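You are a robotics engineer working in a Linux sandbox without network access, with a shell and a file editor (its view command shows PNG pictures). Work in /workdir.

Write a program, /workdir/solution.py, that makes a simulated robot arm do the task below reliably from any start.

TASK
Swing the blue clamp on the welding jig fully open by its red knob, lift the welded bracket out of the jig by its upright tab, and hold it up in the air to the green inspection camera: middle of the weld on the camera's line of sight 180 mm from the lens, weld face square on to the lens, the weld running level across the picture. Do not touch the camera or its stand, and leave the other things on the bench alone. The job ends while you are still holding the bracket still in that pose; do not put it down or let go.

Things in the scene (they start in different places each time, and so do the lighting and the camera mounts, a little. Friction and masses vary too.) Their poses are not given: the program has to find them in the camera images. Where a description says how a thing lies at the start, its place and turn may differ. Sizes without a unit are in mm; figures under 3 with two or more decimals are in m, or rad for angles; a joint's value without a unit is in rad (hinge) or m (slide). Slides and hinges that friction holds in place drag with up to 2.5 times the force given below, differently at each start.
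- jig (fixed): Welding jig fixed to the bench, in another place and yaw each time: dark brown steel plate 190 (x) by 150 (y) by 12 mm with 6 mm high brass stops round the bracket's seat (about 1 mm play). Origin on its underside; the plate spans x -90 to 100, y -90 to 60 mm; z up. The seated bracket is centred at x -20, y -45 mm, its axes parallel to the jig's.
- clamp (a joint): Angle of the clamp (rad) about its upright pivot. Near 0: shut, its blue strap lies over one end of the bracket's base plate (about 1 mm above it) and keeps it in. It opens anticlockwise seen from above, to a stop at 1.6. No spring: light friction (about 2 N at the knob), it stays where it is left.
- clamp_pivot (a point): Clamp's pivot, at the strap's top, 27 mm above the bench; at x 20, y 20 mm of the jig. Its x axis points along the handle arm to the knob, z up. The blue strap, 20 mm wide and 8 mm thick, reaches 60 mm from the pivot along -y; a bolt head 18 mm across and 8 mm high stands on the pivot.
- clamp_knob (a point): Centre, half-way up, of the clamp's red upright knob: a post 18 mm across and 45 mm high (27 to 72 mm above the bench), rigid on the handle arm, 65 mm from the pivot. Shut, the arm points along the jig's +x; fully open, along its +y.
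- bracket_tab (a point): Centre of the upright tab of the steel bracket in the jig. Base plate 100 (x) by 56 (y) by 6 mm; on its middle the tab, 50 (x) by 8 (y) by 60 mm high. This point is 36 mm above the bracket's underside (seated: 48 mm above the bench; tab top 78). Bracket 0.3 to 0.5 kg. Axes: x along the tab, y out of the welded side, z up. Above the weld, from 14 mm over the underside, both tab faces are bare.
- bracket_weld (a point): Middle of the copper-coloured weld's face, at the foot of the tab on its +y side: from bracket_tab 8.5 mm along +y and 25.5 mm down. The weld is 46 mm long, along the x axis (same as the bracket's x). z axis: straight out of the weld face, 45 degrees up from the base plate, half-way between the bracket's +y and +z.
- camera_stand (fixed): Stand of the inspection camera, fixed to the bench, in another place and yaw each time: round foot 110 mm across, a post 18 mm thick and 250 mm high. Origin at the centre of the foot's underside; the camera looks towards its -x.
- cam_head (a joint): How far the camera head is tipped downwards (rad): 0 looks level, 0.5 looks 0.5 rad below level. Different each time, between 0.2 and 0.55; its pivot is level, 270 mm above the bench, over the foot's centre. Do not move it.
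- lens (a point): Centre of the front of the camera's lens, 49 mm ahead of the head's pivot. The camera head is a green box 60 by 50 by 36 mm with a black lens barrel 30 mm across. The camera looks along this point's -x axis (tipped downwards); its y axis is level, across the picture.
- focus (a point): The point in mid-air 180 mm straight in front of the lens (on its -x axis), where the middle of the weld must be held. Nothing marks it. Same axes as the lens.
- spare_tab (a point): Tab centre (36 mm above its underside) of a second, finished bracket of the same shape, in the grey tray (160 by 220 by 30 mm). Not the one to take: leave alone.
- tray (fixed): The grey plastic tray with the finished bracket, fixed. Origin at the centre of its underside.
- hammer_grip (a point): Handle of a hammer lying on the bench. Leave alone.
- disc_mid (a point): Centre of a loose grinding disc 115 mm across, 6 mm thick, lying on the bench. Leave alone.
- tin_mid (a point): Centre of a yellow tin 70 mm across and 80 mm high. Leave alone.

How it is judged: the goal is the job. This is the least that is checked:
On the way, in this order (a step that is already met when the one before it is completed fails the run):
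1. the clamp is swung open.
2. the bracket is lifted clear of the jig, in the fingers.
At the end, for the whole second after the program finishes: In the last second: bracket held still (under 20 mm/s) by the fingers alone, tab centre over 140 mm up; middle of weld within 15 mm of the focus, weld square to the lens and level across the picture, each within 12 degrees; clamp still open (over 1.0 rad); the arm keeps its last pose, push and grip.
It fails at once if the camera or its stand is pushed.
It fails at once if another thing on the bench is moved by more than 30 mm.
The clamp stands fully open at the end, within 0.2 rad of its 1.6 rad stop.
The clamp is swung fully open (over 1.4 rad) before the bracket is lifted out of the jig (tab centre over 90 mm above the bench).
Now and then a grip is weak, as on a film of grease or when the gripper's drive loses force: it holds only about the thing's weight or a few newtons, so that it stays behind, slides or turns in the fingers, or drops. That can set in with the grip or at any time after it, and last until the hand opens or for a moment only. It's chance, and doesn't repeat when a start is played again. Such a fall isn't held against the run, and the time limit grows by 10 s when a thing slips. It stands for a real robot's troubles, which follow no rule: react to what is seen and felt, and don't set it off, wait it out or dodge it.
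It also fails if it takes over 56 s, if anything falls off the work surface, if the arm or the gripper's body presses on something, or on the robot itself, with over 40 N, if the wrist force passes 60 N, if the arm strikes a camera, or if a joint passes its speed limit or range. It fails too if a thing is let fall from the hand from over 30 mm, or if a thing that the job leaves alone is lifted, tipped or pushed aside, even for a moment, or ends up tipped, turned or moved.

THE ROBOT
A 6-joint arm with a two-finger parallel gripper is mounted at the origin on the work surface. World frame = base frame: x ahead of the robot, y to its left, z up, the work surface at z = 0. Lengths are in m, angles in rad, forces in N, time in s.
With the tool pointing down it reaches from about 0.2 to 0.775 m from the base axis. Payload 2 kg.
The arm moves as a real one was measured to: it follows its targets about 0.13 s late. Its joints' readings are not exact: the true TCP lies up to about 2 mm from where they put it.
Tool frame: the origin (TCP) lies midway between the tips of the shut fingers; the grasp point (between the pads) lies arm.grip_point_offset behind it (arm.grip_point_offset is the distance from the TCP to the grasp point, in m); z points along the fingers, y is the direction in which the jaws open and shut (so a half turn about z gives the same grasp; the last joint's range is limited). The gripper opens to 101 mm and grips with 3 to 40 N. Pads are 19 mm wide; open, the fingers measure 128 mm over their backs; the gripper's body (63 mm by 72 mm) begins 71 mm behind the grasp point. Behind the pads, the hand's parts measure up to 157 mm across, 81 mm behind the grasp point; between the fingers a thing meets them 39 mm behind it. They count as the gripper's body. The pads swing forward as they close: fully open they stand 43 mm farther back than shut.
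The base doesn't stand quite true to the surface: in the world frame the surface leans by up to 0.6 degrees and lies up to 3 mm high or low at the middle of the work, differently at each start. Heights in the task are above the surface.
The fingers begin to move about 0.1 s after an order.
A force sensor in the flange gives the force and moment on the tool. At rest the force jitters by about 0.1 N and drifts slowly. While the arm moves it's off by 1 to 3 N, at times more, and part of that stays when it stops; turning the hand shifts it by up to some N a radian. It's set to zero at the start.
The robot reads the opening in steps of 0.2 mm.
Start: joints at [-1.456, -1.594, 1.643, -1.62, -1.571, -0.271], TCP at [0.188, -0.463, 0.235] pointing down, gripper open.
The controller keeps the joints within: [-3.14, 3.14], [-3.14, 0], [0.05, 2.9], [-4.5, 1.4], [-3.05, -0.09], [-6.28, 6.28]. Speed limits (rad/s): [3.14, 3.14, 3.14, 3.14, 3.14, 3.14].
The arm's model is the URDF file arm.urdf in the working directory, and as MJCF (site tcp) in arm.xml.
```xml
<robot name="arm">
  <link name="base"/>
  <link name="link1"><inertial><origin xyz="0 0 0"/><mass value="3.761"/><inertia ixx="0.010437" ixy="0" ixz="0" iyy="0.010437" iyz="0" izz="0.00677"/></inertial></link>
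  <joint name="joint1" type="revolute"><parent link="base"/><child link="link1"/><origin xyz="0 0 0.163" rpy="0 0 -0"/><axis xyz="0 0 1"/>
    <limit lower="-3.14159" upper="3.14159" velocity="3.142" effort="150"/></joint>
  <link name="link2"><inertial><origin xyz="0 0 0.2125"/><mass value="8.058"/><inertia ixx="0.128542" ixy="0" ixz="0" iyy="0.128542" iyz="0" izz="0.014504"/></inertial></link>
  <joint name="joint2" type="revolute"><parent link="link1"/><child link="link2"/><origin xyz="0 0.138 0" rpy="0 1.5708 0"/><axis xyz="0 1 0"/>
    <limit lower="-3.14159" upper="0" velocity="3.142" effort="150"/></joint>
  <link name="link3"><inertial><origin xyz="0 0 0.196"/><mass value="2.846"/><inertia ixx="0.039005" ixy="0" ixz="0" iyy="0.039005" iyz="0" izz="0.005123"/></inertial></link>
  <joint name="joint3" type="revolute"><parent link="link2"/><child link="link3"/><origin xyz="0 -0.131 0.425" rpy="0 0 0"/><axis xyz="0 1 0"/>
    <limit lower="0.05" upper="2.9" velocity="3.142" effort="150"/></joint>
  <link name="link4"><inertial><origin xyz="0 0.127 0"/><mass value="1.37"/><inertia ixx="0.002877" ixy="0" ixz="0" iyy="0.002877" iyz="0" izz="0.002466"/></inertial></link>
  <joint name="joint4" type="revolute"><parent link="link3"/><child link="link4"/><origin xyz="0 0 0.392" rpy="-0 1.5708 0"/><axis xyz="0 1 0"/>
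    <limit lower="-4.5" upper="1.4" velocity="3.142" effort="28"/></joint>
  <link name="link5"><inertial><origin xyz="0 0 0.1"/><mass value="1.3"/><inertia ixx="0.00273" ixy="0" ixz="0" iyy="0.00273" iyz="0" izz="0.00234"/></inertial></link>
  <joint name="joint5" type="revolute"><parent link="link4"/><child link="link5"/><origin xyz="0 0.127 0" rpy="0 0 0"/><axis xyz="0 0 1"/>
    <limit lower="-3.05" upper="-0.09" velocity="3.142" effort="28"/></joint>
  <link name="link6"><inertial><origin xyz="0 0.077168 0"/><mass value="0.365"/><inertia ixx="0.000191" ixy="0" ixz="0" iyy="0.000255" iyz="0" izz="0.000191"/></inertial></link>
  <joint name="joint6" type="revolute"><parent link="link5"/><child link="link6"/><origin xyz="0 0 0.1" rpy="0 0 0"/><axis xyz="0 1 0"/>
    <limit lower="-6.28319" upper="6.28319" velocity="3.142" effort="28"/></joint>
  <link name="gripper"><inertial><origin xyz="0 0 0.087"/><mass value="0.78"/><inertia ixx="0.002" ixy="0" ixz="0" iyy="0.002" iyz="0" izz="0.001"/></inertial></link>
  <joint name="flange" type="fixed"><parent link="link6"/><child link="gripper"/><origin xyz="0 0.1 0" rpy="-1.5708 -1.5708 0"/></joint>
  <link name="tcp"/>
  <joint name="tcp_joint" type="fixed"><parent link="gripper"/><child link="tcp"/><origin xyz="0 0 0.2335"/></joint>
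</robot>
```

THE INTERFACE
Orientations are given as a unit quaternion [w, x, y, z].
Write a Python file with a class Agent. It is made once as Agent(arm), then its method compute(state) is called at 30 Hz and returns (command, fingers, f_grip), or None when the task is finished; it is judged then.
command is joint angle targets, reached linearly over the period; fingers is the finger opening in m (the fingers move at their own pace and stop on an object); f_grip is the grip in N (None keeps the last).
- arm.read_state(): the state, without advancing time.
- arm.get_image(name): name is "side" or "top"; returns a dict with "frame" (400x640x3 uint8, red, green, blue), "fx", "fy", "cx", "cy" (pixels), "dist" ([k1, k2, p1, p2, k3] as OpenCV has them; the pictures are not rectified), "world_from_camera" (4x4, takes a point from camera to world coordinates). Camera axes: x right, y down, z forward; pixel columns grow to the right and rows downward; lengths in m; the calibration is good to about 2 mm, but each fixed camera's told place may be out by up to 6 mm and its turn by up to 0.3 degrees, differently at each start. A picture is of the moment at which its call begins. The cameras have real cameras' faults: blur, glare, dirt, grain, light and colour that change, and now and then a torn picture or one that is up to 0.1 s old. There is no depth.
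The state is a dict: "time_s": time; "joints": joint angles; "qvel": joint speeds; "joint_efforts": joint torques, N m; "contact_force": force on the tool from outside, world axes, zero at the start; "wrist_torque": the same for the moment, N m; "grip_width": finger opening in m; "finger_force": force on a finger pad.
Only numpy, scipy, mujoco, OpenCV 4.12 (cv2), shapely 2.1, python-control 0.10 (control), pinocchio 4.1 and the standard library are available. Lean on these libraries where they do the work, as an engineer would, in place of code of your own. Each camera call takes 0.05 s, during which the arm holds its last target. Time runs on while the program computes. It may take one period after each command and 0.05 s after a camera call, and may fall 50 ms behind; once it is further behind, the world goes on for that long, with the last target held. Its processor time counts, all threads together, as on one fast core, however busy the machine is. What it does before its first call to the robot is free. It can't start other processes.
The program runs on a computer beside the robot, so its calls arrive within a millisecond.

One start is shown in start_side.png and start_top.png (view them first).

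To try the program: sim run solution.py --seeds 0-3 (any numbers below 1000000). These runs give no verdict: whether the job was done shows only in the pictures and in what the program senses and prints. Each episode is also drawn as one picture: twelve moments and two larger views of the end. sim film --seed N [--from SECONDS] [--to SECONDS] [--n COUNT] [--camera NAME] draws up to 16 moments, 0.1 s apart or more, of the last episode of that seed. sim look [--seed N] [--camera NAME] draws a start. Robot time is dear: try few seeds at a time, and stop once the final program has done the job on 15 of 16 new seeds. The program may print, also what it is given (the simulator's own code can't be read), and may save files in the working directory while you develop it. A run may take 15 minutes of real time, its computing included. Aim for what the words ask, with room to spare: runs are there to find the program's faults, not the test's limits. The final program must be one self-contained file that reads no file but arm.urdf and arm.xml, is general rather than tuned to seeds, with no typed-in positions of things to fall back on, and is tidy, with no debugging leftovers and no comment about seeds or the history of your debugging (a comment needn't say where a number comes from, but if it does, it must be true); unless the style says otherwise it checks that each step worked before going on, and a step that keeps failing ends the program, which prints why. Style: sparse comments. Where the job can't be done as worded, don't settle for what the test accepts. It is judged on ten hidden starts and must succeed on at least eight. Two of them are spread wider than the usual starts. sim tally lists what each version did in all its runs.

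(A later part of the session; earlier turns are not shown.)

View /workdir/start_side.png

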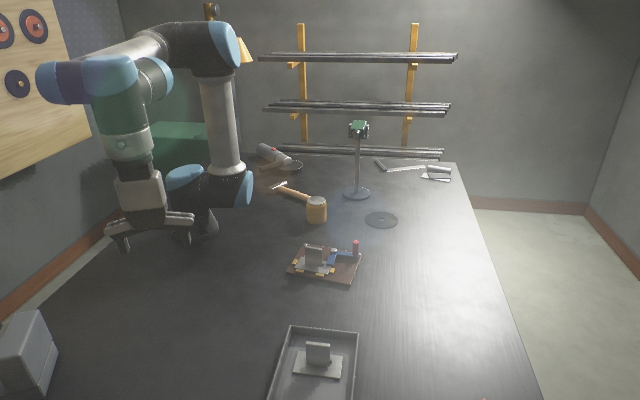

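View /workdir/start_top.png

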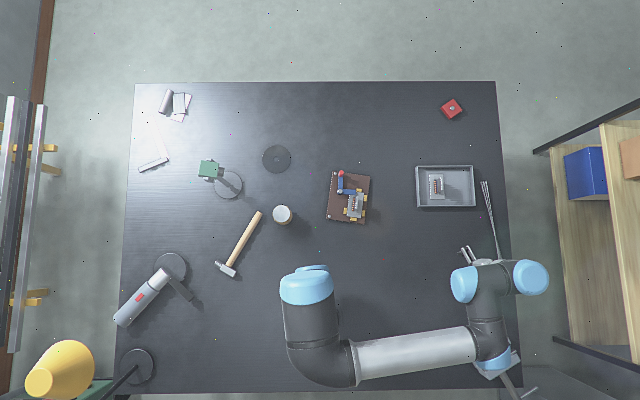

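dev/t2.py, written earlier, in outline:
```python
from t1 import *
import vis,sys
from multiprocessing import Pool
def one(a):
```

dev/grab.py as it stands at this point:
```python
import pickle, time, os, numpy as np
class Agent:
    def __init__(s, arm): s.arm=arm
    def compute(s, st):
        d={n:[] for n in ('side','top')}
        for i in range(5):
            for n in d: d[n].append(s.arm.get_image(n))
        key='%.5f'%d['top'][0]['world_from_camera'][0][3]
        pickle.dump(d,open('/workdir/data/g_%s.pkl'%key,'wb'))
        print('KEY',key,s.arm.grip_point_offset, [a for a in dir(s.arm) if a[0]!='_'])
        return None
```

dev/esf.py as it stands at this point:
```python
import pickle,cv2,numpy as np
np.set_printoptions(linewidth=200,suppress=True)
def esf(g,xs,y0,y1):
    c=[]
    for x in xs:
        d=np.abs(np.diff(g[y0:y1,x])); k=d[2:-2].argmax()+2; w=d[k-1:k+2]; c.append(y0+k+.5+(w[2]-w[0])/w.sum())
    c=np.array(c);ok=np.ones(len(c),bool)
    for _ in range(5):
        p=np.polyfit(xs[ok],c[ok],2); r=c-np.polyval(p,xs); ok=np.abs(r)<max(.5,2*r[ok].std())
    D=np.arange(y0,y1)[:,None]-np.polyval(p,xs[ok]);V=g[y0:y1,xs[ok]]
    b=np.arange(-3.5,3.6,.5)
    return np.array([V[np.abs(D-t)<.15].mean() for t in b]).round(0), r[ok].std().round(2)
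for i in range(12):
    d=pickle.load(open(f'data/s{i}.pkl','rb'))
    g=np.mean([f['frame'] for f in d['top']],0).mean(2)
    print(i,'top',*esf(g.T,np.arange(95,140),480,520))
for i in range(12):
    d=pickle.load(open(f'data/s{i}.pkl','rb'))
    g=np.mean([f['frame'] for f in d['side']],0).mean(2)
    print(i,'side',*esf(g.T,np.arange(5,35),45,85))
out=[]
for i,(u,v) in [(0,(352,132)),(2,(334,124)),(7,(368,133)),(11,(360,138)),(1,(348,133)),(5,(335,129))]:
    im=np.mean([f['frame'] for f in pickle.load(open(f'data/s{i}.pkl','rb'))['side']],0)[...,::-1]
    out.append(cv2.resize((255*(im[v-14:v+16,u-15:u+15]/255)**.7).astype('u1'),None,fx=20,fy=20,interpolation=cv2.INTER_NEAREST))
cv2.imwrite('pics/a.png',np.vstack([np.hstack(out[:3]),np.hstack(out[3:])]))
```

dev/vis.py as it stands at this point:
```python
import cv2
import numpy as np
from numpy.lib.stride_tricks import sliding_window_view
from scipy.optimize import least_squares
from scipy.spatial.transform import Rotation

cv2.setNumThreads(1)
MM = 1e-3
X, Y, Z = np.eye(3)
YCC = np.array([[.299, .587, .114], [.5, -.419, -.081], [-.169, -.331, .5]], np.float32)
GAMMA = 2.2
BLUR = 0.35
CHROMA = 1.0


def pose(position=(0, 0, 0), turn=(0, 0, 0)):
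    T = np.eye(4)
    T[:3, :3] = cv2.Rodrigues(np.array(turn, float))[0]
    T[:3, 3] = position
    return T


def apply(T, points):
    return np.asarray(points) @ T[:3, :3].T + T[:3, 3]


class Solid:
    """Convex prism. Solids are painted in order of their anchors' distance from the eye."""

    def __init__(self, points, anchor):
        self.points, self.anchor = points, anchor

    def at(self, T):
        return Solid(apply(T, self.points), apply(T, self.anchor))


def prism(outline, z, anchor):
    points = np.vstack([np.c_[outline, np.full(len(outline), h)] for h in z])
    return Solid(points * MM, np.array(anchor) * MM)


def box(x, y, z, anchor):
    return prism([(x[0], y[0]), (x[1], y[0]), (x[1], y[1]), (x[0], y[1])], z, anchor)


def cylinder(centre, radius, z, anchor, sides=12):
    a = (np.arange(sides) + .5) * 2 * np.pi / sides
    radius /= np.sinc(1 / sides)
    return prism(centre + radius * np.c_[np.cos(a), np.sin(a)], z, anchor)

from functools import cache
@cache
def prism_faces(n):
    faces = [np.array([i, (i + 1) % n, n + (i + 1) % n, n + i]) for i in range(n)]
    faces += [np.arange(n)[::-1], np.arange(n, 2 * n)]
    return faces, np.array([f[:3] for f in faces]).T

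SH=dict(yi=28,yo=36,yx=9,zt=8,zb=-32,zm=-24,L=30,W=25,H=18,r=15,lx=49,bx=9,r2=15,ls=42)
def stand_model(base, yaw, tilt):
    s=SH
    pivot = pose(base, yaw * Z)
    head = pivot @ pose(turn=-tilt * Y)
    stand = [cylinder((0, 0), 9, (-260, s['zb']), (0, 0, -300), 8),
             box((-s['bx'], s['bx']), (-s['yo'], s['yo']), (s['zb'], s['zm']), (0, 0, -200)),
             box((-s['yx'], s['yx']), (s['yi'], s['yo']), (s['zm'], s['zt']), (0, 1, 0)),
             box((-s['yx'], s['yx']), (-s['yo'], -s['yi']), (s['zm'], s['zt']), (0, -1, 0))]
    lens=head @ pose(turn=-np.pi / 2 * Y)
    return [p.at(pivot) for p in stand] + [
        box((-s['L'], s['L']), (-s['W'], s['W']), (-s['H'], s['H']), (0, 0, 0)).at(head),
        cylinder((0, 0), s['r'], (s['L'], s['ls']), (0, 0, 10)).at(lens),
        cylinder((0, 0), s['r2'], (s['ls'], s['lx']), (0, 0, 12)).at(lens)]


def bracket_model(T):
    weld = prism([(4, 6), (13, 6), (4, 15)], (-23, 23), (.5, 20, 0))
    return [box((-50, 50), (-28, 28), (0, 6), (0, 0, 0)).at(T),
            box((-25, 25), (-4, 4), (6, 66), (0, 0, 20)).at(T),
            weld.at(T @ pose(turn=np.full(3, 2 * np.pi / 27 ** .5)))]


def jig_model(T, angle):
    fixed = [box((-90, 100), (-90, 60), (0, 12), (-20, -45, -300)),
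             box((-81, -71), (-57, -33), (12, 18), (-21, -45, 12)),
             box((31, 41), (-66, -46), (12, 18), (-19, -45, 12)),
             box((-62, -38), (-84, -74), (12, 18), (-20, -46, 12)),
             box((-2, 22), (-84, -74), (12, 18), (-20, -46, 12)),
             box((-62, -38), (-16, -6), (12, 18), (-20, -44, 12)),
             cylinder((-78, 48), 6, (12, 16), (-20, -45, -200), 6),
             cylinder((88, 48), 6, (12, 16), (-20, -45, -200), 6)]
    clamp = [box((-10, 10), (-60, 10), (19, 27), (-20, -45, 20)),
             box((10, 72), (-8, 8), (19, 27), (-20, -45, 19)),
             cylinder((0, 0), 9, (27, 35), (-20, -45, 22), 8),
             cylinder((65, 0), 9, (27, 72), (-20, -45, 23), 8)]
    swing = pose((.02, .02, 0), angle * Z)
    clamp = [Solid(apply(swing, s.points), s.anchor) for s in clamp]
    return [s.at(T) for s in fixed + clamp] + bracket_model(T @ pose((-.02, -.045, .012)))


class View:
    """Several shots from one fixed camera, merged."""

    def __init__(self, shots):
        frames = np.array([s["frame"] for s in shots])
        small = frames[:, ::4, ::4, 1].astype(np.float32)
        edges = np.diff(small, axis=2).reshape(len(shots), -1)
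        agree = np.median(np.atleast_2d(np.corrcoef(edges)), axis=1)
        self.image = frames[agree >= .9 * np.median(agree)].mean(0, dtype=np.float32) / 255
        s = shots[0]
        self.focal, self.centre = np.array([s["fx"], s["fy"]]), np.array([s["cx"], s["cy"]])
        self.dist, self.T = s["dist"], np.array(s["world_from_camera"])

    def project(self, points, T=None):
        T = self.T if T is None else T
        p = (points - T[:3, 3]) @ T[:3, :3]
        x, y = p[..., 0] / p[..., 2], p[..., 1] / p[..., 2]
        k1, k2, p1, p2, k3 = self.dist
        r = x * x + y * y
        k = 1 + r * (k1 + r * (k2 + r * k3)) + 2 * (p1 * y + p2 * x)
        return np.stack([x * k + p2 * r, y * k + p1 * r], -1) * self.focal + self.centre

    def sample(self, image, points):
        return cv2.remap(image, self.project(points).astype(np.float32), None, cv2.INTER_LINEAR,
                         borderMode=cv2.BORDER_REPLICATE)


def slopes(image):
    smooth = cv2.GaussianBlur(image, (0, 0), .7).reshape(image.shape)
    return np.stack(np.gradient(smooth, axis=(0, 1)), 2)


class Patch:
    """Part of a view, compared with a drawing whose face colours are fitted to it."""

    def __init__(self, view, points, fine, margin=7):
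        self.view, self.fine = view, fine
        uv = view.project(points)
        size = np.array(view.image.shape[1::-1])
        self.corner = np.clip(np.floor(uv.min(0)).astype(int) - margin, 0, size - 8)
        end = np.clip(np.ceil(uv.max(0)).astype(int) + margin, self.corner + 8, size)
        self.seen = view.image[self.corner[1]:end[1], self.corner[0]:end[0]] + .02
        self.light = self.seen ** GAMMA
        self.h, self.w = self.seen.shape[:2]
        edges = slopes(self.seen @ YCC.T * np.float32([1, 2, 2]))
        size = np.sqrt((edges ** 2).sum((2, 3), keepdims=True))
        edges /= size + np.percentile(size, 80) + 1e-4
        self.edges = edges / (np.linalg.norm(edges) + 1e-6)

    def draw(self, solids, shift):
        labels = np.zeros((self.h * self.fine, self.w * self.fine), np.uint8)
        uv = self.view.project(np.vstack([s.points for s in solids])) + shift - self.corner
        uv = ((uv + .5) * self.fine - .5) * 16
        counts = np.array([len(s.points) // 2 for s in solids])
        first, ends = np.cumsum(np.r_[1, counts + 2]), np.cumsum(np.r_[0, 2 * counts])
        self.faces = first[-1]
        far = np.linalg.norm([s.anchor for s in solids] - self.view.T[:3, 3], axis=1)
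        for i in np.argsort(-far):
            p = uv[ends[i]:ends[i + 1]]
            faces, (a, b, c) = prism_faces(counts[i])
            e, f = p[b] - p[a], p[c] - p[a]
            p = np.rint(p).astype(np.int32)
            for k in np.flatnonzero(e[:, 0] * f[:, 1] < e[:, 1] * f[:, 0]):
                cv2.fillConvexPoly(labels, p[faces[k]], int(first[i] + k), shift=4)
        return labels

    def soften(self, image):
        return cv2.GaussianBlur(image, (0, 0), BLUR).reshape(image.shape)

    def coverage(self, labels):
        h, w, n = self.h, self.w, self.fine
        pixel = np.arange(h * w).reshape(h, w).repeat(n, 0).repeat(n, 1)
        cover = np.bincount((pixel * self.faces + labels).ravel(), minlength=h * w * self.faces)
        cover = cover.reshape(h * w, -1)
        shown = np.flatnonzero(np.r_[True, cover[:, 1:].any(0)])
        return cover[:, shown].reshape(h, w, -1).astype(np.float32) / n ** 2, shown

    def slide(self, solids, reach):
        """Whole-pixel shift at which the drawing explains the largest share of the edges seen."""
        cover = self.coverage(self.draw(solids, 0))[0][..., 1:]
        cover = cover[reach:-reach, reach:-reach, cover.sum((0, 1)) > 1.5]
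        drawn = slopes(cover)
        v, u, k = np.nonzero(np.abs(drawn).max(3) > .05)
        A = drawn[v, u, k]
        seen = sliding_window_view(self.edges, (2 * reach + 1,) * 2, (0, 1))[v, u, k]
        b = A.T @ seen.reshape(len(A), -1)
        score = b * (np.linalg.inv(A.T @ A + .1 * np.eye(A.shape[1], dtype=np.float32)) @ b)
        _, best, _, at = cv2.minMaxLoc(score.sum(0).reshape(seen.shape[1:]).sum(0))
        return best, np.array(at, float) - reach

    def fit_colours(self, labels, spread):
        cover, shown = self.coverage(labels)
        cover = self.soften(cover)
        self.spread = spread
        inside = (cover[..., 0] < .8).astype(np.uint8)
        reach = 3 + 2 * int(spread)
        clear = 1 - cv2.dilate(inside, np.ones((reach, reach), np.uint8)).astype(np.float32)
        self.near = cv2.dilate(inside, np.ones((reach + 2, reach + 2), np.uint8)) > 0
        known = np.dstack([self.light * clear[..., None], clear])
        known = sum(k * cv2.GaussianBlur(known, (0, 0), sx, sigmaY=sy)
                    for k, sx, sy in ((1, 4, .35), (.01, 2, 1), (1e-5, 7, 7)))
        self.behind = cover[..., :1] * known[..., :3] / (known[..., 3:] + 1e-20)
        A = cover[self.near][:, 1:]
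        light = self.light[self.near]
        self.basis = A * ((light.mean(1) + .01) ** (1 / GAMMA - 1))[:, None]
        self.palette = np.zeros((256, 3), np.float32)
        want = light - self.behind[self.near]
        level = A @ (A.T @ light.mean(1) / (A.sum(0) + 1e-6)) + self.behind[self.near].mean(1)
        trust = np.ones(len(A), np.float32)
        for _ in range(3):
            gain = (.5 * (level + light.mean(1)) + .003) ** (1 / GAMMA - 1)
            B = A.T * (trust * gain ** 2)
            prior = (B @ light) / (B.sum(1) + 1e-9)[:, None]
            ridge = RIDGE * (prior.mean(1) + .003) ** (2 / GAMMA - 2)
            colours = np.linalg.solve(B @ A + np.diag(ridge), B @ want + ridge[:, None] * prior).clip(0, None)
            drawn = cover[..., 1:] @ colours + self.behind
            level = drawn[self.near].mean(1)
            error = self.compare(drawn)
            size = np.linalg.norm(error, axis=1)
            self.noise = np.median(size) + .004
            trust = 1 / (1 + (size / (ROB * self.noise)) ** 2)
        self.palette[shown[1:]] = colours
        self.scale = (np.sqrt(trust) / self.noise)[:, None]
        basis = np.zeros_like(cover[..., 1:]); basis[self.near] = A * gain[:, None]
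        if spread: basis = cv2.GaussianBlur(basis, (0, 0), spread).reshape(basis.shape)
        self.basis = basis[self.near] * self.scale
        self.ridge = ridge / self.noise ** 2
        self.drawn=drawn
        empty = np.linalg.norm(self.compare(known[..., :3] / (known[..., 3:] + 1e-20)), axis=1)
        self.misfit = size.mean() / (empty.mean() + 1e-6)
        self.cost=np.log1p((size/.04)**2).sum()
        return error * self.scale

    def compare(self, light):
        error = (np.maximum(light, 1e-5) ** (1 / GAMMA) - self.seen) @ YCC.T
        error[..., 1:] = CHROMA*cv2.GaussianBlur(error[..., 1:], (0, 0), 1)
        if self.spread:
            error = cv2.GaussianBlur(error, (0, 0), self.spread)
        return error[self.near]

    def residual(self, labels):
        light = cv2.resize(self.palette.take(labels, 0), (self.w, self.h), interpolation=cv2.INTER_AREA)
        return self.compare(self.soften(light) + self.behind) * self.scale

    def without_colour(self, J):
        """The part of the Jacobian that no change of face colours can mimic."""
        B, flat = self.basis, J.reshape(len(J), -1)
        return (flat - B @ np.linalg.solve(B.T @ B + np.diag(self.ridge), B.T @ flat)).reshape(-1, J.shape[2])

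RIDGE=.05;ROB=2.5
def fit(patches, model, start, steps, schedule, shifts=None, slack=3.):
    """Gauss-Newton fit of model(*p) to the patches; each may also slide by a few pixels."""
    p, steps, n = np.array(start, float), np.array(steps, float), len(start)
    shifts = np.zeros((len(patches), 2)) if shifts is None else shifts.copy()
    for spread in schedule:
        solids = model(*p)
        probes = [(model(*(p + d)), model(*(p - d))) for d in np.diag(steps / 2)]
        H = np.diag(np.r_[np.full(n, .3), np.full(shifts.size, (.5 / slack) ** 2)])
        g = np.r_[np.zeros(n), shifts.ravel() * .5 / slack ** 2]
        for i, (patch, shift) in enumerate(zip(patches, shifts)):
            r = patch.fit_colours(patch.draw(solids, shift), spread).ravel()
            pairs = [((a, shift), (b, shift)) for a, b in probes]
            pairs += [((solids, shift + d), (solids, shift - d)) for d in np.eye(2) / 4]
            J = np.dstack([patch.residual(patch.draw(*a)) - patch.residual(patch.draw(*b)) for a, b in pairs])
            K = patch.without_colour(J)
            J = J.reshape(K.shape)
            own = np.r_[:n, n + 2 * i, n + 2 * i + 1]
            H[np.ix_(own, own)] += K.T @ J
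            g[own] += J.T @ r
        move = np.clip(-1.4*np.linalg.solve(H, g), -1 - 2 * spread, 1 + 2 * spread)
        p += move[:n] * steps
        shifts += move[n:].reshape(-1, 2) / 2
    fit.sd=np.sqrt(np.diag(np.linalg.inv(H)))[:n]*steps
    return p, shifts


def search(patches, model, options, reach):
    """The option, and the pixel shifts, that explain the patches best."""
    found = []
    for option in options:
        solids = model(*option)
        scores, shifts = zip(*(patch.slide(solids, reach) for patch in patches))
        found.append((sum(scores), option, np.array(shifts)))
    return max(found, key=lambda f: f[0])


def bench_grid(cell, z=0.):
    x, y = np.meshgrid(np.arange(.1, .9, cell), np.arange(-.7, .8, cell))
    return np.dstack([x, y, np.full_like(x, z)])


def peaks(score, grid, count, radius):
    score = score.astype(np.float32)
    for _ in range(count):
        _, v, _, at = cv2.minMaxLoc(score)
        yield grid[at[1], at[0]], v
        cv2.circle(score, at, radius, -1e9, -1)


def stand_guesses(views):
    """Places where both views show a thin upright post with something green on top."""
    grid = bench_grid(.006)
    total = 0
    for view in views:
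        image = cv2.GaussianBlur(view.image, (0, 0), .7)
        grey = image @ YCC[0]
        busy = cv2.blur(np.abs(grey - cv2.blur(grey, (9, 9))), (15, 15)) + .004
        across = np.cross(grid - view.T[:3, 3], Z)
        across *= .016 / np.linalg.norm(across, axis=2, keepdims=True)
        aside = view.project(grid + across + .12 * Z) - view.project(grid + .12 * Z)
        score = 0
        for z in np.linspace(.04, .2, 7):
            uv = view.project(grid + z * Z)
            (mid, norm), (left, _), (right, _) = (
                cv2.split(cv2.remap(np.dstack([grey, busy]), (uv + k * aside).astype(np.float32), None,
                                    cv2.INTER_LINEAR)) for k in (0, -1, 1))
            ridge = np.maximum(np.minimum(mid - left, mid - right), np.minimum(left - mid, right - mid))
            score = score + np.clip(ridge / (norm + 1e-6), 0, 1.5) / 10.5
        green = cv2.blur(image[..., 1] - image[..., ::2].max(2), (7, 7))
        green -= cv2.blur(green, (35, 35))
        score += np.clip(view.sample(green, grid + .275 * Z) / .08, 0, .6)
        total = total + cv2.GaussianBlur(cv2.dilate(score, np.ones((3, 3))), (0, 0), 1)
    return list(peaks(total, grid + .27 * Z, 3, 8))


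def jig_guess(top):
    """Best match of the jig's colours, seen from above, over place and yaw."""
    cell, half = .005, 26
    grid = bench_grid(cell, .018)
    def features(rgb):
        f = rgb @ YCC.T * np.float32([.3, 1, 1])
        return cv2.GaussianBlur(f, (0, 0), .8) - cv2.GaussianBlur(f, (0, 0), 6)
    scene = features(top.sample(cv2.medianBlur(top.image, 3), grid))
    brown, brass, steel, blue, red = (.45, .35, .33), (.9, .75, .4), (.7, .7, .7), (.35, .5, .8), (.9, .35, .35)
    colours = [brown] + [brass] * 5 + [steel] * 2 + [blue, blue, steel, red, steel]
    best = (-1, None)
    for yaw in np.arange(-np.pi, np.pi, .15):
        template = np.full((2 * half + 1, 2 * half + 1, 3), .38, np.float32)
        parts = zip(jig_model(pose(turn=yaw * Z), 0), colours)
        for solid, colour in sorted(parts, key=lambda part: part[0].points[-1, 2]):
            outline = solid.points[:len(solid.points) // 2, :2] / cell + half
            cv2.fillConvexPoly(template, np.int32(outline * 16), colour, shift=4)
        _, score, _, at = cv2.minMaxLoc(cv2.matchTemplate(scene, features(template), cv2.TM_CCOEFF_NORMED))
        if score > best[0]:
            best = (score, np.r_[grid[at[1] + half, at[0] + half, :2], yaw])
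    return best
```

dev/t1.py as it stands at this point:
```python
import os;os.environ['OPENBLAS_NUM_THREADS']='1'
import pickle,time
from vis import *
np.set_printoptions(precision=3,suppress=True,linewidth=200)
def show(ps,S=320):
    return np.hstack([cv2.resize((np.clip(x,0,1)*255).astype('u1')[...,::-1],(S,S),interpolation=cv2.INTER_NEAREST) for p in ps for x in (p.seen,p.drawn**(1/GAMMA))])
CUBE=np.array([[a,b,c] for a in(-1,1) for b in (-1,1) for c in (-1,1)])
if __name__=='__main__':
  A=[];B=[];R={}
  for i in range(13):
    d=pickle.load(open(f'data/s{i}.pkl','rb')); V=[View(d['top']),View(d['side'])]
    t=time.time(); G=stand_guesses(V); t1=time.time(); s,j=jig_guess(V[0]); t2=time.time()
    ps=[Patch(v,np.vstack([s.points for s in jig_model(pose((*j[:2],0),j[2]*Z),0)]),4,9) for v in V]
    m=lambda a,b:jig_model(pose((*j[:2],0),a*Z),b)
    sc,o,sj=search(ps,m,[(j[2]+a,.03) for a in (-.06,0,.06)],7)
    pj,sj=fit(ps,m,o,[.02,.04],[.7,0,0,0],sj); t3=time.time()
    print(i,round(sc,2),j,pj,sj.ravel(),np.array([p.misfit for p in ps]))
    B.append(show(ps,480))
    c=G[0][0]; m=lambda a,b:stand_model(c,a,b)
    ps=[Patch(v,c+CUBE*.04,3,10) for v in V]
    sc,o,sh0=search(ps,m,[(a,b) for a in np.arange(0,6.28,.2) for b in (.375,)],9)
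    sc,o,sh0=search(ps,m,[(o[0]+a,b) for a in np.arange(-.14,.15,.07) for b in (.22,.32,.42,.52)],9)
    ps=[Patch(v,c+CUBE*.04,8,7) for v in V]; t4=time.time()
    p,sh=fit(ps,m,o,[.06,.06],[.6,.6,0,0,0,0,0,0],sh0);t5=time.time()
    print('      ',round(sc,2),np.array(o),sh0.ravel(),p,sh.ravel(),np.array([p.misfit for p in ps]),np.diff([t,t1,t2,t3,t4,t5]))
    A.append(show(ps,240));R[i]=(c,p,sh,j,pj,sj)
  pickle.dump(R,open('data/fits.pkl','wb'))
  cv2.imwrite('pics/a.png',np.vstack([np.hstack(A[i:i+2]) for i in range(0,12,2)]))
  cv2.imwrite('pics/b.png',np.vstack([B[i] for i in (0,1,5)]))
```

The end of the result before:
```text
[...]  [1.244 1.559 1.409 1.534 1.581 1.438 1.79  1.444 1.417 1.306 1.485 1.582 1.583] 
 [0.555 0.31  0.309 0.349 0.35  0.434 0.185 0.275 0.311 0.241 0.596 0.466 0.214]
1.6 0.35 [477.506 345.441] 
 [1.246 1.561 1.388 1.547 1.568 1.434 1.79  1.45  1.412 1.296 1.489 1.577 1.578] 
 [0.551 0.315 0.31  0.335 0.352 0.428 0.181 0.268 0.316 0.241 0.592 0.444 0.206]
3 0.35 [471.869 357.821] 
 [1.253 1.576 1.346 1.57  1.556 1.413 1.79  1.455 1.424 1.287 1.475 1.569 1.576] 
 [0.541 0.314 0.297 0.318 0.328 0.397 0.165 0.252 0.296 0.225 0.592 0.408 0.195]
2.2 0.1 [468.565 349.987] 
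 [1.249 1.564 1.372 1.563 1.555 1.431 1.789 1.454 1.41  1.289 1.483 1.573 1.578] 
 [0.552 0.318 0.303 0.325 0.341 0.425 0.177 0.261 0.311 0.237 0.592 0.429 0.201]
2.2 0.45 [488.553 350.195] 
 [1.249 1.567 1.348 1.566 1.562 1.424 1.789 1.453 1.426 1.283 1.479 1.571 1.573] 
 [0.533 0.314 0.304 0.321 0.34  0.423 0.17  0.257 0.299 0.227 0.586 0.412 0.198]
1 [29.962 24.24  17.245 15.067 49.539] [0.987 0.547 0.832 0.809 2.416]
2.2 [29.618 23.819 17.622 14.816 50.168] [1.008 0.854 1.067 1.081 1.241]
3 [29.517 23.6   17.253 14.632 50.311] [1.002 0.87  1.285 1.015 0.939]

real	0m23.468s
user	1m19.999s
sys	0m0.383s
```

```bash
cd /workdir; ls pics; sed -i "s/^SH=.*/SH=dict(yi=27.5,yo=35,yx=8,zt=13,zb=-32,zm=-26,L=30,W=24.5,H=17.7,r=15,lx=49,bx=8,r2=11.5,ls=47)/" dev/vis.py; cat > dev/t3.py <<'E'
from t2 import *
def overlay(pt,solids,sh,k=16):
    f=pt.fine; pt.fine=k; L=pt.draw(solids,sh); pt.fine=f
    up=lambda x:cv2.resize((np.clip(x,0,1)**.8*255).astype('u1')[...,::-1],None,fx=k,fy=k,interpolation=cv2.INTER_NEAREST)
    im=up(pt.seen); e=(L!=np.roll(L,1,0))|(L!=np.roll(L,1,1)); im[e]=(0,0,255)
    return im,up(pt.drawn**(1/vis.GAMMA))
if __name__=='__main__':
  rows=[]
  for i in map(int,sys.argv[1:]):
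    V,c,p,sh=VV[i]; ps=[Patch(v,c+CUBE*.04,10,5) for v in V]; m=lambda a,b:stand_model(c,a,b)
    p,sh=fit(ps,m,p,[.06,.06],[0]*10,sh);print(i,p)
    rows.append(np.hstack([cv2.resize(x[60:-60,60:-60],(490,490),interpolation=cv2.INTER_AREA) for pt,s in zip(ps,sh) for x in overlay(pt,m(*p),s)]))
  cv2.imwrite('pics/a.png',np.vstack(rows))
E
python3 dev/t3.py 2 10 11 6
```

View /workdir/pics/a.png

```text
a.png
b.png
look_1.png
m_side.png
m_top.png
part_0_0.png
z_jig.png
z_side.png
z_top.png
2 [1.356 0.307]
10 [1.484 0.592]
11 [1.574 0.422]
6 [1.787 0.181]
```

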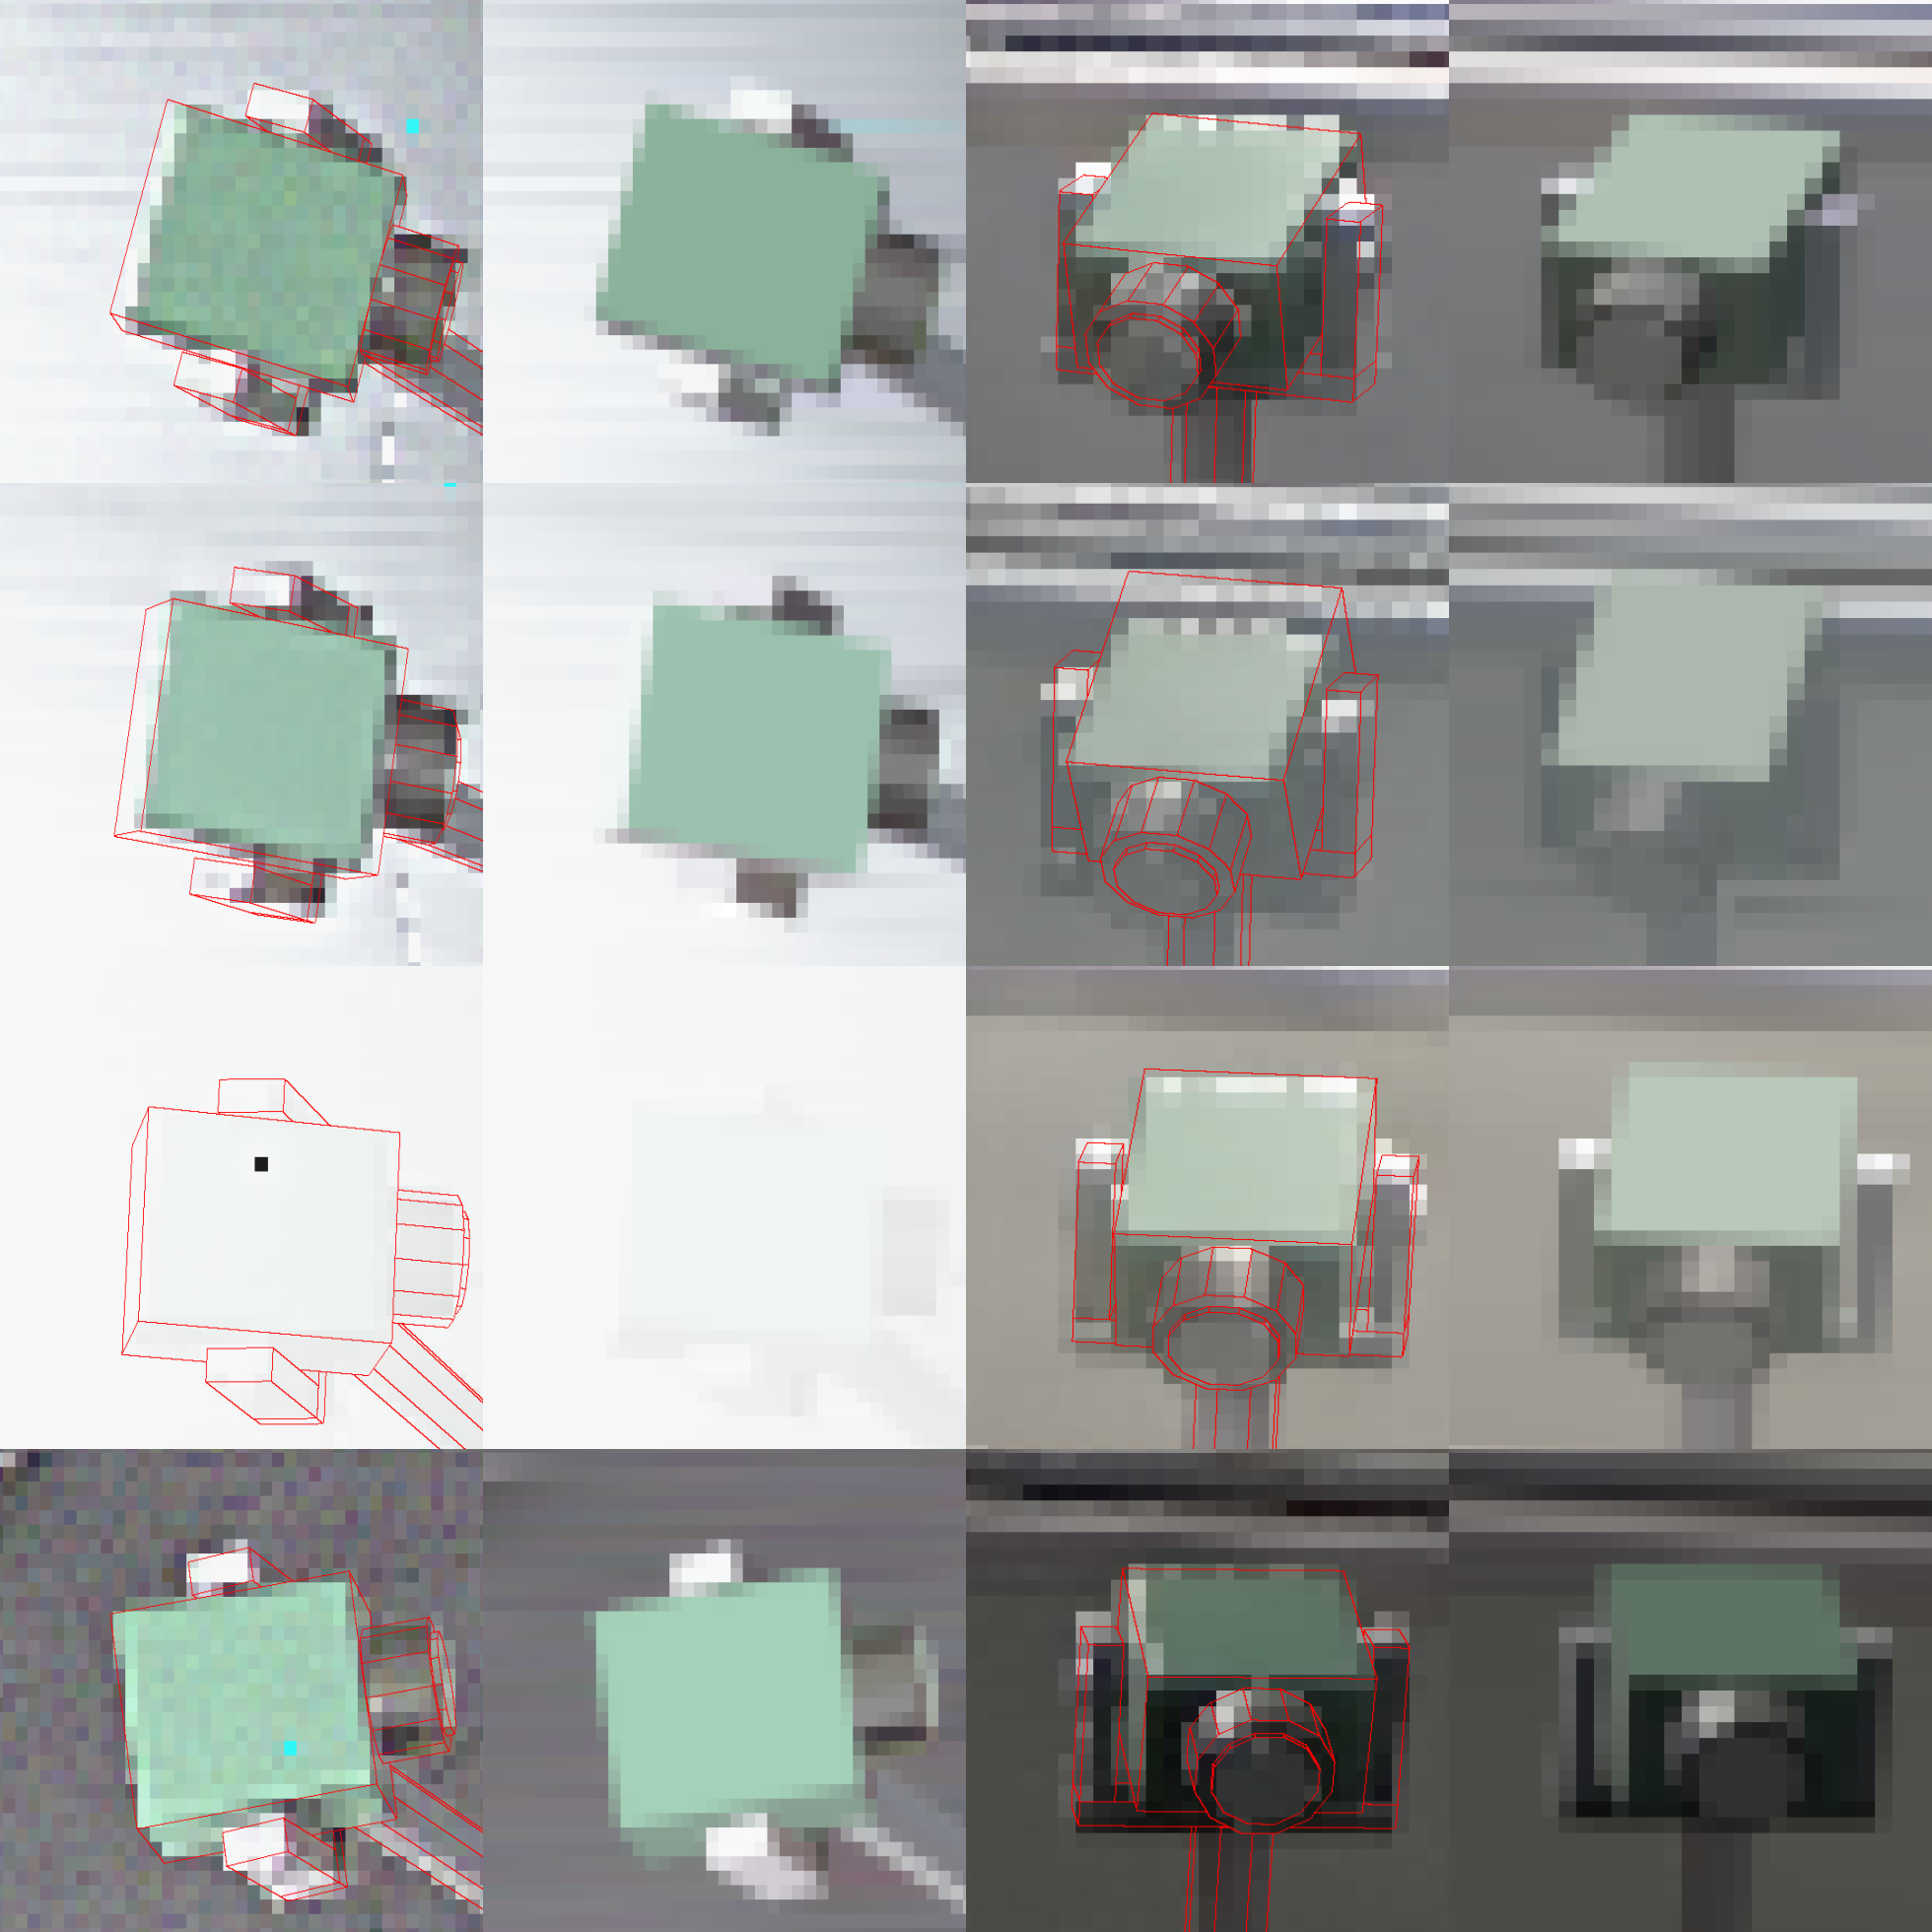

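```bash
cd /workdir; sed -i 's/range(5)/range(8)/' dev/grab.py; sim run dev/grab.py --seeds 13-23 > log; i=13; for k in $(grep KEY log | awk '{print $2}'); do mv data/g_$k.pkl data/s$i.pkl; i=$((i+1)); done
python3 - <<'E'
s=open('dev/vis.py').read()
s=s.replace("SH=dict(","SH=dict(bev=2.5,").replace("W=24.5,H=17.7","W=25,H=18")
s=s.replace("""        box((-s['L'], s['L']), (-s['W'], s['W']), (-s['H'], s['H']), (0, 0, 0)).at(head),
""","""        box((-s['L'], s['L']), (-s['W'], s['W']), (-s['H'], s['H']-s['bev']), (0, 0, 0)).at(head), lid.at(head),
""")
s=s.replace("    lens=head @","""    lid=box((-s['L'], s['L']), (-s['W'], s['W']), (s['H']-s['bev'],s['H']), (0, 0, .001))
    lid.points[4:,:2]-=np.sign(lid.points[4:,:2])*s['bev']*MM
    lens=head @""")
a=s.index("class Patch:");b=s.index("    def draw(")
s=s[:a]+'''OPT=dict(gamma=(2.2,2.2),sharp=(0,0),blur=.3,chroma=1.,rob=2.5,ridge=.05,glint=1.,floor=.004,top=9)
class Patch:
    """Part of a view, compared with a drawing whose face colours are fitted to it."""

    def __init__(self, view, points, fine, margin=7):
        self.view, self.fine = view, fine
        k=int(view.T[2,3]<1); self.gamma=OPT['gamma'][k]; self.sharp=OPT['sharp'][k]
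        uv = view.project(points)
        size = np.array(view.image.shape[1::-1])
        self.corner = np.clip(np.floor(uv.min(0)).astype(int) - margin, 0, size - 8)
        end = np.clip(np.ceil(uv.max(0)).astype(int) + margin, self.corner + 8, size)
        self.seen = view.image[self.corner[1]:end[1], self.corner[0]:end[0]] + .02
        self.light = self.seen ** self.gamma
        self.h, self.w = self.seen.shape[:2]
        edges = slopes(self.seen @ YCC.T * np.float32([1, 2, 2]))
        size = np.sqrt((edges ** 2).sum((2, 3), keepdims=True))
        edges /= size + np.percentile(size, 80) + 1e-4
        self.edges = edges / (np.linalg.norm(edges) + 1e-6)
        # The background is carried in behind the drawing along its own streaks.
        left, right = self.seen[:, :5].mean((1, 2)), self.seen[:, -5:].mean((1, 2))
        rows, drops = np.arange(self.h), np.linspace(-.12, .12, 25)
        drop = drops[np.argmin([np.diff(np.interp(rows + d * (self.w - 5), rows, right) - left).std() for d in drops])]
        v, u = np.mgrid[-4:5, -16:17]
        self.streak = np.exp(-.5 * (u / 5) ** 2 - .5 * ((v - drop * u) / .35) ** 2).astype(np.float32)

    def background(self, clear):
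        known = np.dstack([self.light * clear[..., None], clear]).astype(np.float32)
        known = cv2.filter2D(known, -1, self.streak) + .01*cv2.GaussianBlur(known, (0, 0), 1.5) + .003 * cv2.GaussianBlur(known, (0, 0), 6)
        return (known[..., :3] / np.maximum(known[..., 3:], 1e-5)).clip(0, 1.1)

'''+s[b:]
a=s.index("    def fit_colours");b=s.index("    def residual")
s=s[:a]+'''    def fit_colours(self, labels, spread):
        cover, shown = self.coverage(labels)
        cover = self.soften(cover)
        self.spread = spread
        inside = (cover[..., 0] < .8).astype(np.uint8)
        self.near = cv2.dilate(inside, np.ones((5, 5), np.uint8)) > 0
        empty = self.background(cv2.dilate(inside, np.ones((3, 3), np.uint8)) == 0)
        self.behind = cover[..., :1] * empty
        A, light = cover[self.near][:, 1:], self.light[self.near]
        want = light - self.behind[self.near]
        level, trust = light.mean(1), np.ones(len(A), np.float32)
        for _ in range(3):
            gain = (.5 * (level + light.mean(1)) + .003) ** (1 / self.gamma - 1)
            B = A.T * (trust * gain ** 2)
            prior = (B @ light) / (B.sum(1) + 1e-9)[:, None]
            ridge = OPT['ridge'] * (prior.mean(1) + .003) ** (2 / self.gamma - 2)
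            colours = np.linalg.solve(B @ A + np.diag(ridge), B @ want + ridge[:, None] * prior).clip(0, None)
            drawn = cover[..., 1:] @ colours + self.behind
            level = drawn[self.near].mean(1)
            everywhere = self.compare(drawn)
            error = everywhere[self.near]
            size = np.linalg.norm(error, axis=1)
            noise = np.median(size) + OPT['floor']
            trust = 1 / (1 + (size*np.where(error[:,0]<0,OPT['glint'],1).astype('f4') / (OPT['rob'] * noise)) ** 2)
        self.palette = np.zeros((256, 3), np.float32)
        self.palette[shown[1:]] = colours
        self.scale = (np.sqrt(trust) / noise)[:, None]
        basis = np.zeros_like(cover[..., 1:])
        basis[self.near] = A * gain[:, None]
        if spread:
            basis = cv2.GaussianBlur(basis, (0, 0), spread).reshape(basis.shape)
        self.basis, self.ridge = basis[self.near] * self.scale, ridge / noise ** 2
        self.drawn=drawn**(GAMMA/self.gamma)
        self.misfit = size.mean() / (np.linalg.norm(self.compare(empty)[self.near], axis=1).mean() + 1e-6)
        self.cost = np.log1p((everywhere ** 2).sum(2) / .04 ** 2).sum()
        return error * self.scale

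    def compare(self, light):
        shade = np.maximum(light, 1e-5) ** (1 / self.gamma)
        if self.sharp: shade += self.sharp * (shade - cv2.GaussianBlur(shade, (0, 0), 1))
        error = (shade - self.seen) @ YCC.T
        error[..., 1:] = OPT['chroma']*cv2.GaussianBlur(error[..., 1:], (0, 0), 1)
        return cv2.GaussianBlur(error, (0, 0), self.spread) if self.spread else error

'''+s[b:]
s=s.replace("self.behind) * self.scale","self.behind)[self.near] * self.scale").replace("(0, 0), BLUR)","(0, 0), OPT['blur'])")
open('dev/vis.py','w').write(s)
s=open('dev/t1.py').read()
s=s.replace("range(13)","range(24)")
a=s.index("    sc,o,sh0=search(ps,m,[(o[0]+a");b=s.index("    A.append")
s=s[:a]+'''    ps2=[Patch(v,c+CUBE*.04,8,8) for v in V]; F=[]
    for b in (.24,.33,.42,.51):
        sc,o1,sh0=search(ps,m,[(o[0]+a,b) for a in (-.1,0,.1)],9)
        p,sh=fit(ps2,m,o1,[.06,.06],[.6,.6,0,0,0,0],sh0);F.append((sum(x.cost for x in ps2),p,sh))
    print('     ',[(round(f[0]),f[1].round(3).tolist()) for f in F])
    _,p,sh=min(F,key=lambda f:f[0]);ps=ps2;fit(ps,m,p,[.06,.06],[0],sh)
'''+s[b:]
open('dev/t1.py','w').write(s)
E
python3 dev/t1.py
cat > dev/t4.py <<'E'
from t2 import *
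O0=dict(OPT);S0=dict(SH)
def one(a):
    i,o=a; OPT.update(O0);SH.update(S0);OPT.update(o);SH.update(o)
    V,c,p,sh=VV[i]; ps=[Patch(v,c+CUBE*.04,10,6) for v in V]; m=lambda a,b:stand_model(c,a,b)
    sp=o.get('sp',0)
    p,sh=fit(ps,m,p,[.06,.06],[.5]*2+[sp]*5,sh); cost=[x.cost for x in ps]
    return np.r_[cost,p,np.ravel([fit([ps[k]],m,p,[.06,.06],[sp]*8,sh[k:k+1])[0] for k in (0,1)])]
if __name__=='__main__':
  with Pool(4) as P:
    A=[]
    for o in eval(sys.argv[1]):
        r=np.array(P.map(one,[(i,o) for i in VV])); d=r[:,4:6]-r[:,6:]; A.append(r[:,2:4])
        print(o,r[:,:2].mean(0).round(),'top-side mean',d.mean(0),'sd',d.std(0),'tilt mean',r[:,3].mean().round(3),np.sort(r[:,3])[[0,1,-2,-1]],flush=True)
    A=np.array(A);print(A.mean(0).T,'\n',A.std(0).T)
E
time python3 dev/t4.py "[{},dict(bev=0),dict(bev=1.5),dict(bev=4),dict(gamma=(1,1)),dict(gamma=(1.6,1.6)),dict(sharp=(.5,.3),blur=.4),dict(chroma=2.5),dict(rob=5),dict(rob=1.5),dict(glint=2),dict(ridge=.3),dict(ridge=.01),dict(sp=.6)]"
```

```text
0 0.96 [ 0.535 -0.215 -0.592] [-0.572  0.003] [-0.773  0.693 -3.254 -1.193] [0.397 0.558]
      [(1467, [1.272, 0.497]), (1464, [1.271, 0.497]), (1443, [1.272, 0.522]), (1501, [1.268, 0.537])]
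1 0.95 [0.535 0.025 0.308] [0.277 0.074] [0.015 0.295 2.192 3.383] [0.4   0.286]
      [(1024, [1.576, 0.358]), (1057, [1.58, 0.363]), (1037, [1.575, 0.357]), (1105, [1.579, 0.448])]
2 0.95 [ 0.54  -0.08  -0.142] [-0.124  0.066] [ 0.113  1.179 -0.989 -0.366] [0.375 0.476]
      [(1601, [1.362, 0.365]), (1600, [1.365, 0.365]), (1612, [1.359, 0.382]), (1603, [1.358, 0.378])]
3 1.11 [ 0.585 -0.245  0.158] [0.151 0.048] [ 0.021  1.182 -1.936  0.497] [0.402 0.446]
      [(1596, [1.578, 0.35]), (1601, [1.573, 0.375]), (1604, [1.573, 0.377]), (1623, [1.571, 0.379])]
4 1.07 [ 0.56  -0.19  -0.142] [-0.155  0.059] [-0.11   0.777 -1.449  0.743] [0.412 0.409]
      [(2091, [1.552, 0.389]), (2093, [1.55, 0.389]), (2080, [1.561, 0.402]), (2115, [1.558, 0.425])]
5 1.1 [ 0.465 -0.145 -0.142] [-0.087  0.11 ] [-0.195  1.638 -2.268  0.013] [0.374 0.428]
      [(1178, [1.413, 0.392]), (1172, [1.406, 0.423]), (1172, [1.404, 0.434]), (1199, [1.406, 0.455])]
6 0.97 [ 0.465 -0.18   0.158] [0.125 0.095] [-0.068  0.182  1.603 -1.744] [0.353 0.558]
      [(1718, [1.785, 0.235]), (1717, [1.785, 0.235]), (1718, [1.784, 0.231]), (1822, [1.794, 0.32])]
7 0.84 [ 0.47  -0.21  -0.742] [-0.764  0.038] [ 0.173  0.393 -1.961 -0.428] [0.385 0.32 ]
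      [(964, [1.443, 0.33]), (964, [1.442, 0.331]), (1008, [1.447, 0.335]), (980, [1.439, 0.346])]
8 1.12 [ 0.46  -0.18   0.008] [-0.037  0.006] [ 0.096  0.48  -0.477  0.435] [0.346 0.417]
      [(1228, [1.422, 0.299]), (1250, [1.417, 0.323]), (1297, [1.424, 0.358]), (1299, [1.427, 0.362])]
9 0.92 [ 0.545 -0.09   0.158] [0.143 0.085] [ 0.303  0.564 -4.265  0.389] [0.386 0.482]
      [(1110, [1.311, 0.207]), (1147, [1.289, 0.226]), (1215, [1.298, 0.356]), (1248, [1.299, 0.413])]
10 0.98 [ 0.49  -0.2   -0.292] [-0.308  0.051] [-0.434  1.344 -3.116 -2.29 ] [0.418 0.38 ]
      [(1444, [1.496, 0.335]), (1442, [1.495, 0.331]), (1410, [1.478, 0.409]), (1407, [1.474, 0.452])]
11 0.95 [ 0.425 -0.24  -0.442] [-0.375  0.027] [-0.596  1.816  0.39  -0.358] [0.414 0.364]
      [(842, [1.609, 0.295]), (737, [1.611, 0.378]), (701, [1.595, 0.442]), (711, [1.585, 0.47])]
12 0.92 [ 0.535 -0.015 -0.442] [-0.419  0.031] [-0.201  1.352 -3.322 -0.456] [0.436 0.466]
      [(1004, [1.587, 0.24]), (1006, [1.585, 0.244]), (1068, [1.597, 0.289]), (1145, [1.614, 0.372])]
13 1.02 [ 0.565 -0.035 -0.142] [-0.104  0.051] [ 0.725  1.357 -5.91   1.031] [0.42  0.429]
      [(1283, [1.775, 0.288]), (1314, [1.76, 0.277]), (1437, [1.763, 0.301]), (1470, [1.778, 0.339])]
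14 0.91 [ 0.59  -0.04   0.758] [0.785 0.096] [ 0.34  -0.144  0.035  2.388] [0.426 0.488]
      [(1163, [1.298, 0.362]), (1160, [1.298, 0.384]), (1119, [1.303, 0.465]), (1133, [1.305, 0.47])]
15 1.04 [ 0.47  -0.135 -0.742] [-0.816  0.099] [-0.515  0.365 -0.137  1.89 ] [0.414 0.359]
      [(1205, [1.716, 0.406]), (1095, [1.778, 0.433]), (1091, [1.776, 0.442]), (1095, [1.773, 0.445])]
16 1.03 [ 0.565 -0.11   0.158] [0.189 0.065] [0.661 1.051 0.49  0.019] [0.384 0.414]
      [(1336, [1.691, 0.27]), (1333, [1.688, 0.28]), (1331, [1.688, 0.283]), (1339, [1.688, 0.288])]
17 1.07 [ 0.57  -0.135  0.008] [-0.036  0.117] [-0.007  1.067  0.029  1.878] [0.329 0.477]
      [(1019, [1.636, 0.28]), (1021, [1.638, 0.288]), (1064, [1.637, 0.303]), (1094, [1.635, 0.299])]
18 1.01 [ 0.595 -0.13  -0.142] [-0.117  0.112] [ 0.825  1.696 -2.735 -0.889] [0.37 0.44]
      [(1034, [1.691, 0.305]), (856, [1.721, 0.469]), (888, [1.721, 0.49]), (873, [1.717, 0.494])]
19 1.07 [ 0.42  -0.165 -0.442] [-0.399  0.065] [-0.704  0.992 -3.375  1.039] [0.419 0.47 ]
      [(1786, [1.533, 0.346]), (1782, [1.533, 0.36]), (1787, [1.53, 0.367]), (1785, [1.556, 0.39])]
20 1.11 [ 0.465 -0.21   0.008] [-0.006 -0.001] [-0.53   0.503  0.217 -0.748] [0.398 0.517]
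      [(1052, [1.484, 0.287]), (980, [1.435, 0.287]), (994, [1.429, 0.308]), (1056, [1.436, 0.347])]
21 1.06 [ 0.595 -0.12  -0.292] [-0.36   0.025] [ 0.201  0.775 -4.639  2.465] [0.43  0.445]
      [(1494, [1.635, 0.421]), (1255, [1.656, 0.543]), (1233, [1.67, 0.546]), (1225, [1.667, 0.555])]
22 1.24 [ 0.585 -0.125  0.158] [0.219 0.023] [-0.164  0.779 -1.219 -0.988] [0.38  0.449]
      [(871, [1.299, 0.394]), (870, [1.299, 0.394]), (870, [1.296, 0.38]), (867, [1.298, 0.39])]
23 1.28 [ 0.63  -0.095  0.008] [-0.008  0.049] [-0.178  1.099 -4.323 -1.093] [0.401 0.465]
      [(1023, [1.483, 0.244]), (1067, [1.483, 0.253]), (1085, [1.483, 0.26]), (1172, [1.481, 0.311])]
{} [574. 491.] top-side mean [ 0.019 -0.003] sd [0.022 0.049] tilt mean 0.369 [0.201 0.218 0.528 0.574]
{'bev': 0} [666. 529.] top-side mean [ 0.019 -0.039] sd [0.03  0.044] tilt mean 0.331 [0.176 0.181 0.531 0.532]
{'bev': 1.5} [582. 492.] top-side mean [ 0.015 -0.004] sd [0.021 0.055] tilt mean 0.352 [0.185 0.197 0.525 0.562]
{'bev': 4} [616. 518.] top-side mean [ 0.023 -0.022] sd [0.022 0.052] tilt mean 0.392 [0.225 0.246 0.557 0.58 ]
{'gamma': (1, 1)} [575. 485.] top-side mean [ 0.024 -0.005] sd [0.027 0.044] tilt mean 0.365 [0.199 0.216 0.538 0.543]
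{'gamma': (1.6, 1.6)} [573. 483.] top-side mean [ 0.022 -0.012] sd [0.026 0.052] tilt mean 0.368 [0.199 0.22  0.524 0.574]
{'sharp': (0.5, 0.3), 'blur': 0.4} [641. 506.] top-side mean [ 0.005 -0.012] sd [0.019 0.043] tilt mean 0.361 [0.188 0.236 0.492 0.563]
{'chroma': 2.5} [609. 515.] top-side mean [0.018 0.   ] sd [0.021 0.055] tilt mean 0.368 [0.198 0.222 0.523 0.574]
{'rob': 5} [570. 489.] top-side mean [0.017 0.004] sd [0.023 0.057] tilt mean 0.366 [0.188 0.22  0.512 0.576]
{'rob': 1.5} [579. 497.] top-side mean [ 0.02  -0.002] sd [0.021 0.043] tilt mean 0.37 [0.212 0.217 0.531 0.564]
{'glint': 2} [598. 507.] top-side mean [0.011 0.013] sd [0.019 0.051] tilt mean 0.357 [0.204 0.205 0.493 0.56 ]
{'ridge': 0.3} [588. 511.] top-side mean [0.021 0.   ] sd [0.025 0.05 ] tilt mean 0.372 [0.206 0.212 0.558 0.568]
{'ridge': 0.01} [569. 485.] top-side mean [0.017 0.001] sd [0.022 0.048] tilt mean 0.369 [0.2   0.225 0.517 0.572]
{'sp': 0.6} [426. 348.] top-side mean [0.036 0.01 ] sd [0.036 0.074] tilt mean 0.389 [0.234 0.236 0.522 0.581]
[[1.267 1.579 1.36  1.578 1.558 1.409 1.782 1.445 1.424 1.318 1.468 1.589 1.588 1.754 1.306 1.773 1.682 1.638 1.729 1.541 1.441 1.668 1.298 1.486]
 [0.524 0.357 0.375 0.38  0.401 0.445 0.216 0.32  0.315 0.203 0.454 0.45  0.239 0.281 0.475 0.435 0.28  0.284 0.501 0.365 0.293 0.564 0.388 0.248]] 
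 [[0.005 0.005 0.005 0.005 0.005 0.004 0.003 0.001 0.002 0.005 0.005 0.003 0.008 0.003 0.005 0.004 0.003 0.003 0.003 0.006 0.004 0.004 0.002 0.003]
 [0.026 0.015 0.023 0.017 0.027 0.012 0.015 0.021 0.016 0.017 0.015 0.013 0.016 0.019 0.021 0.022 0.011 0.022 0.011 0.021 0.02  0.013 0.016 0.018]]

real	1m1.408s
user	3m37.480s
sys	0m0.336s
```

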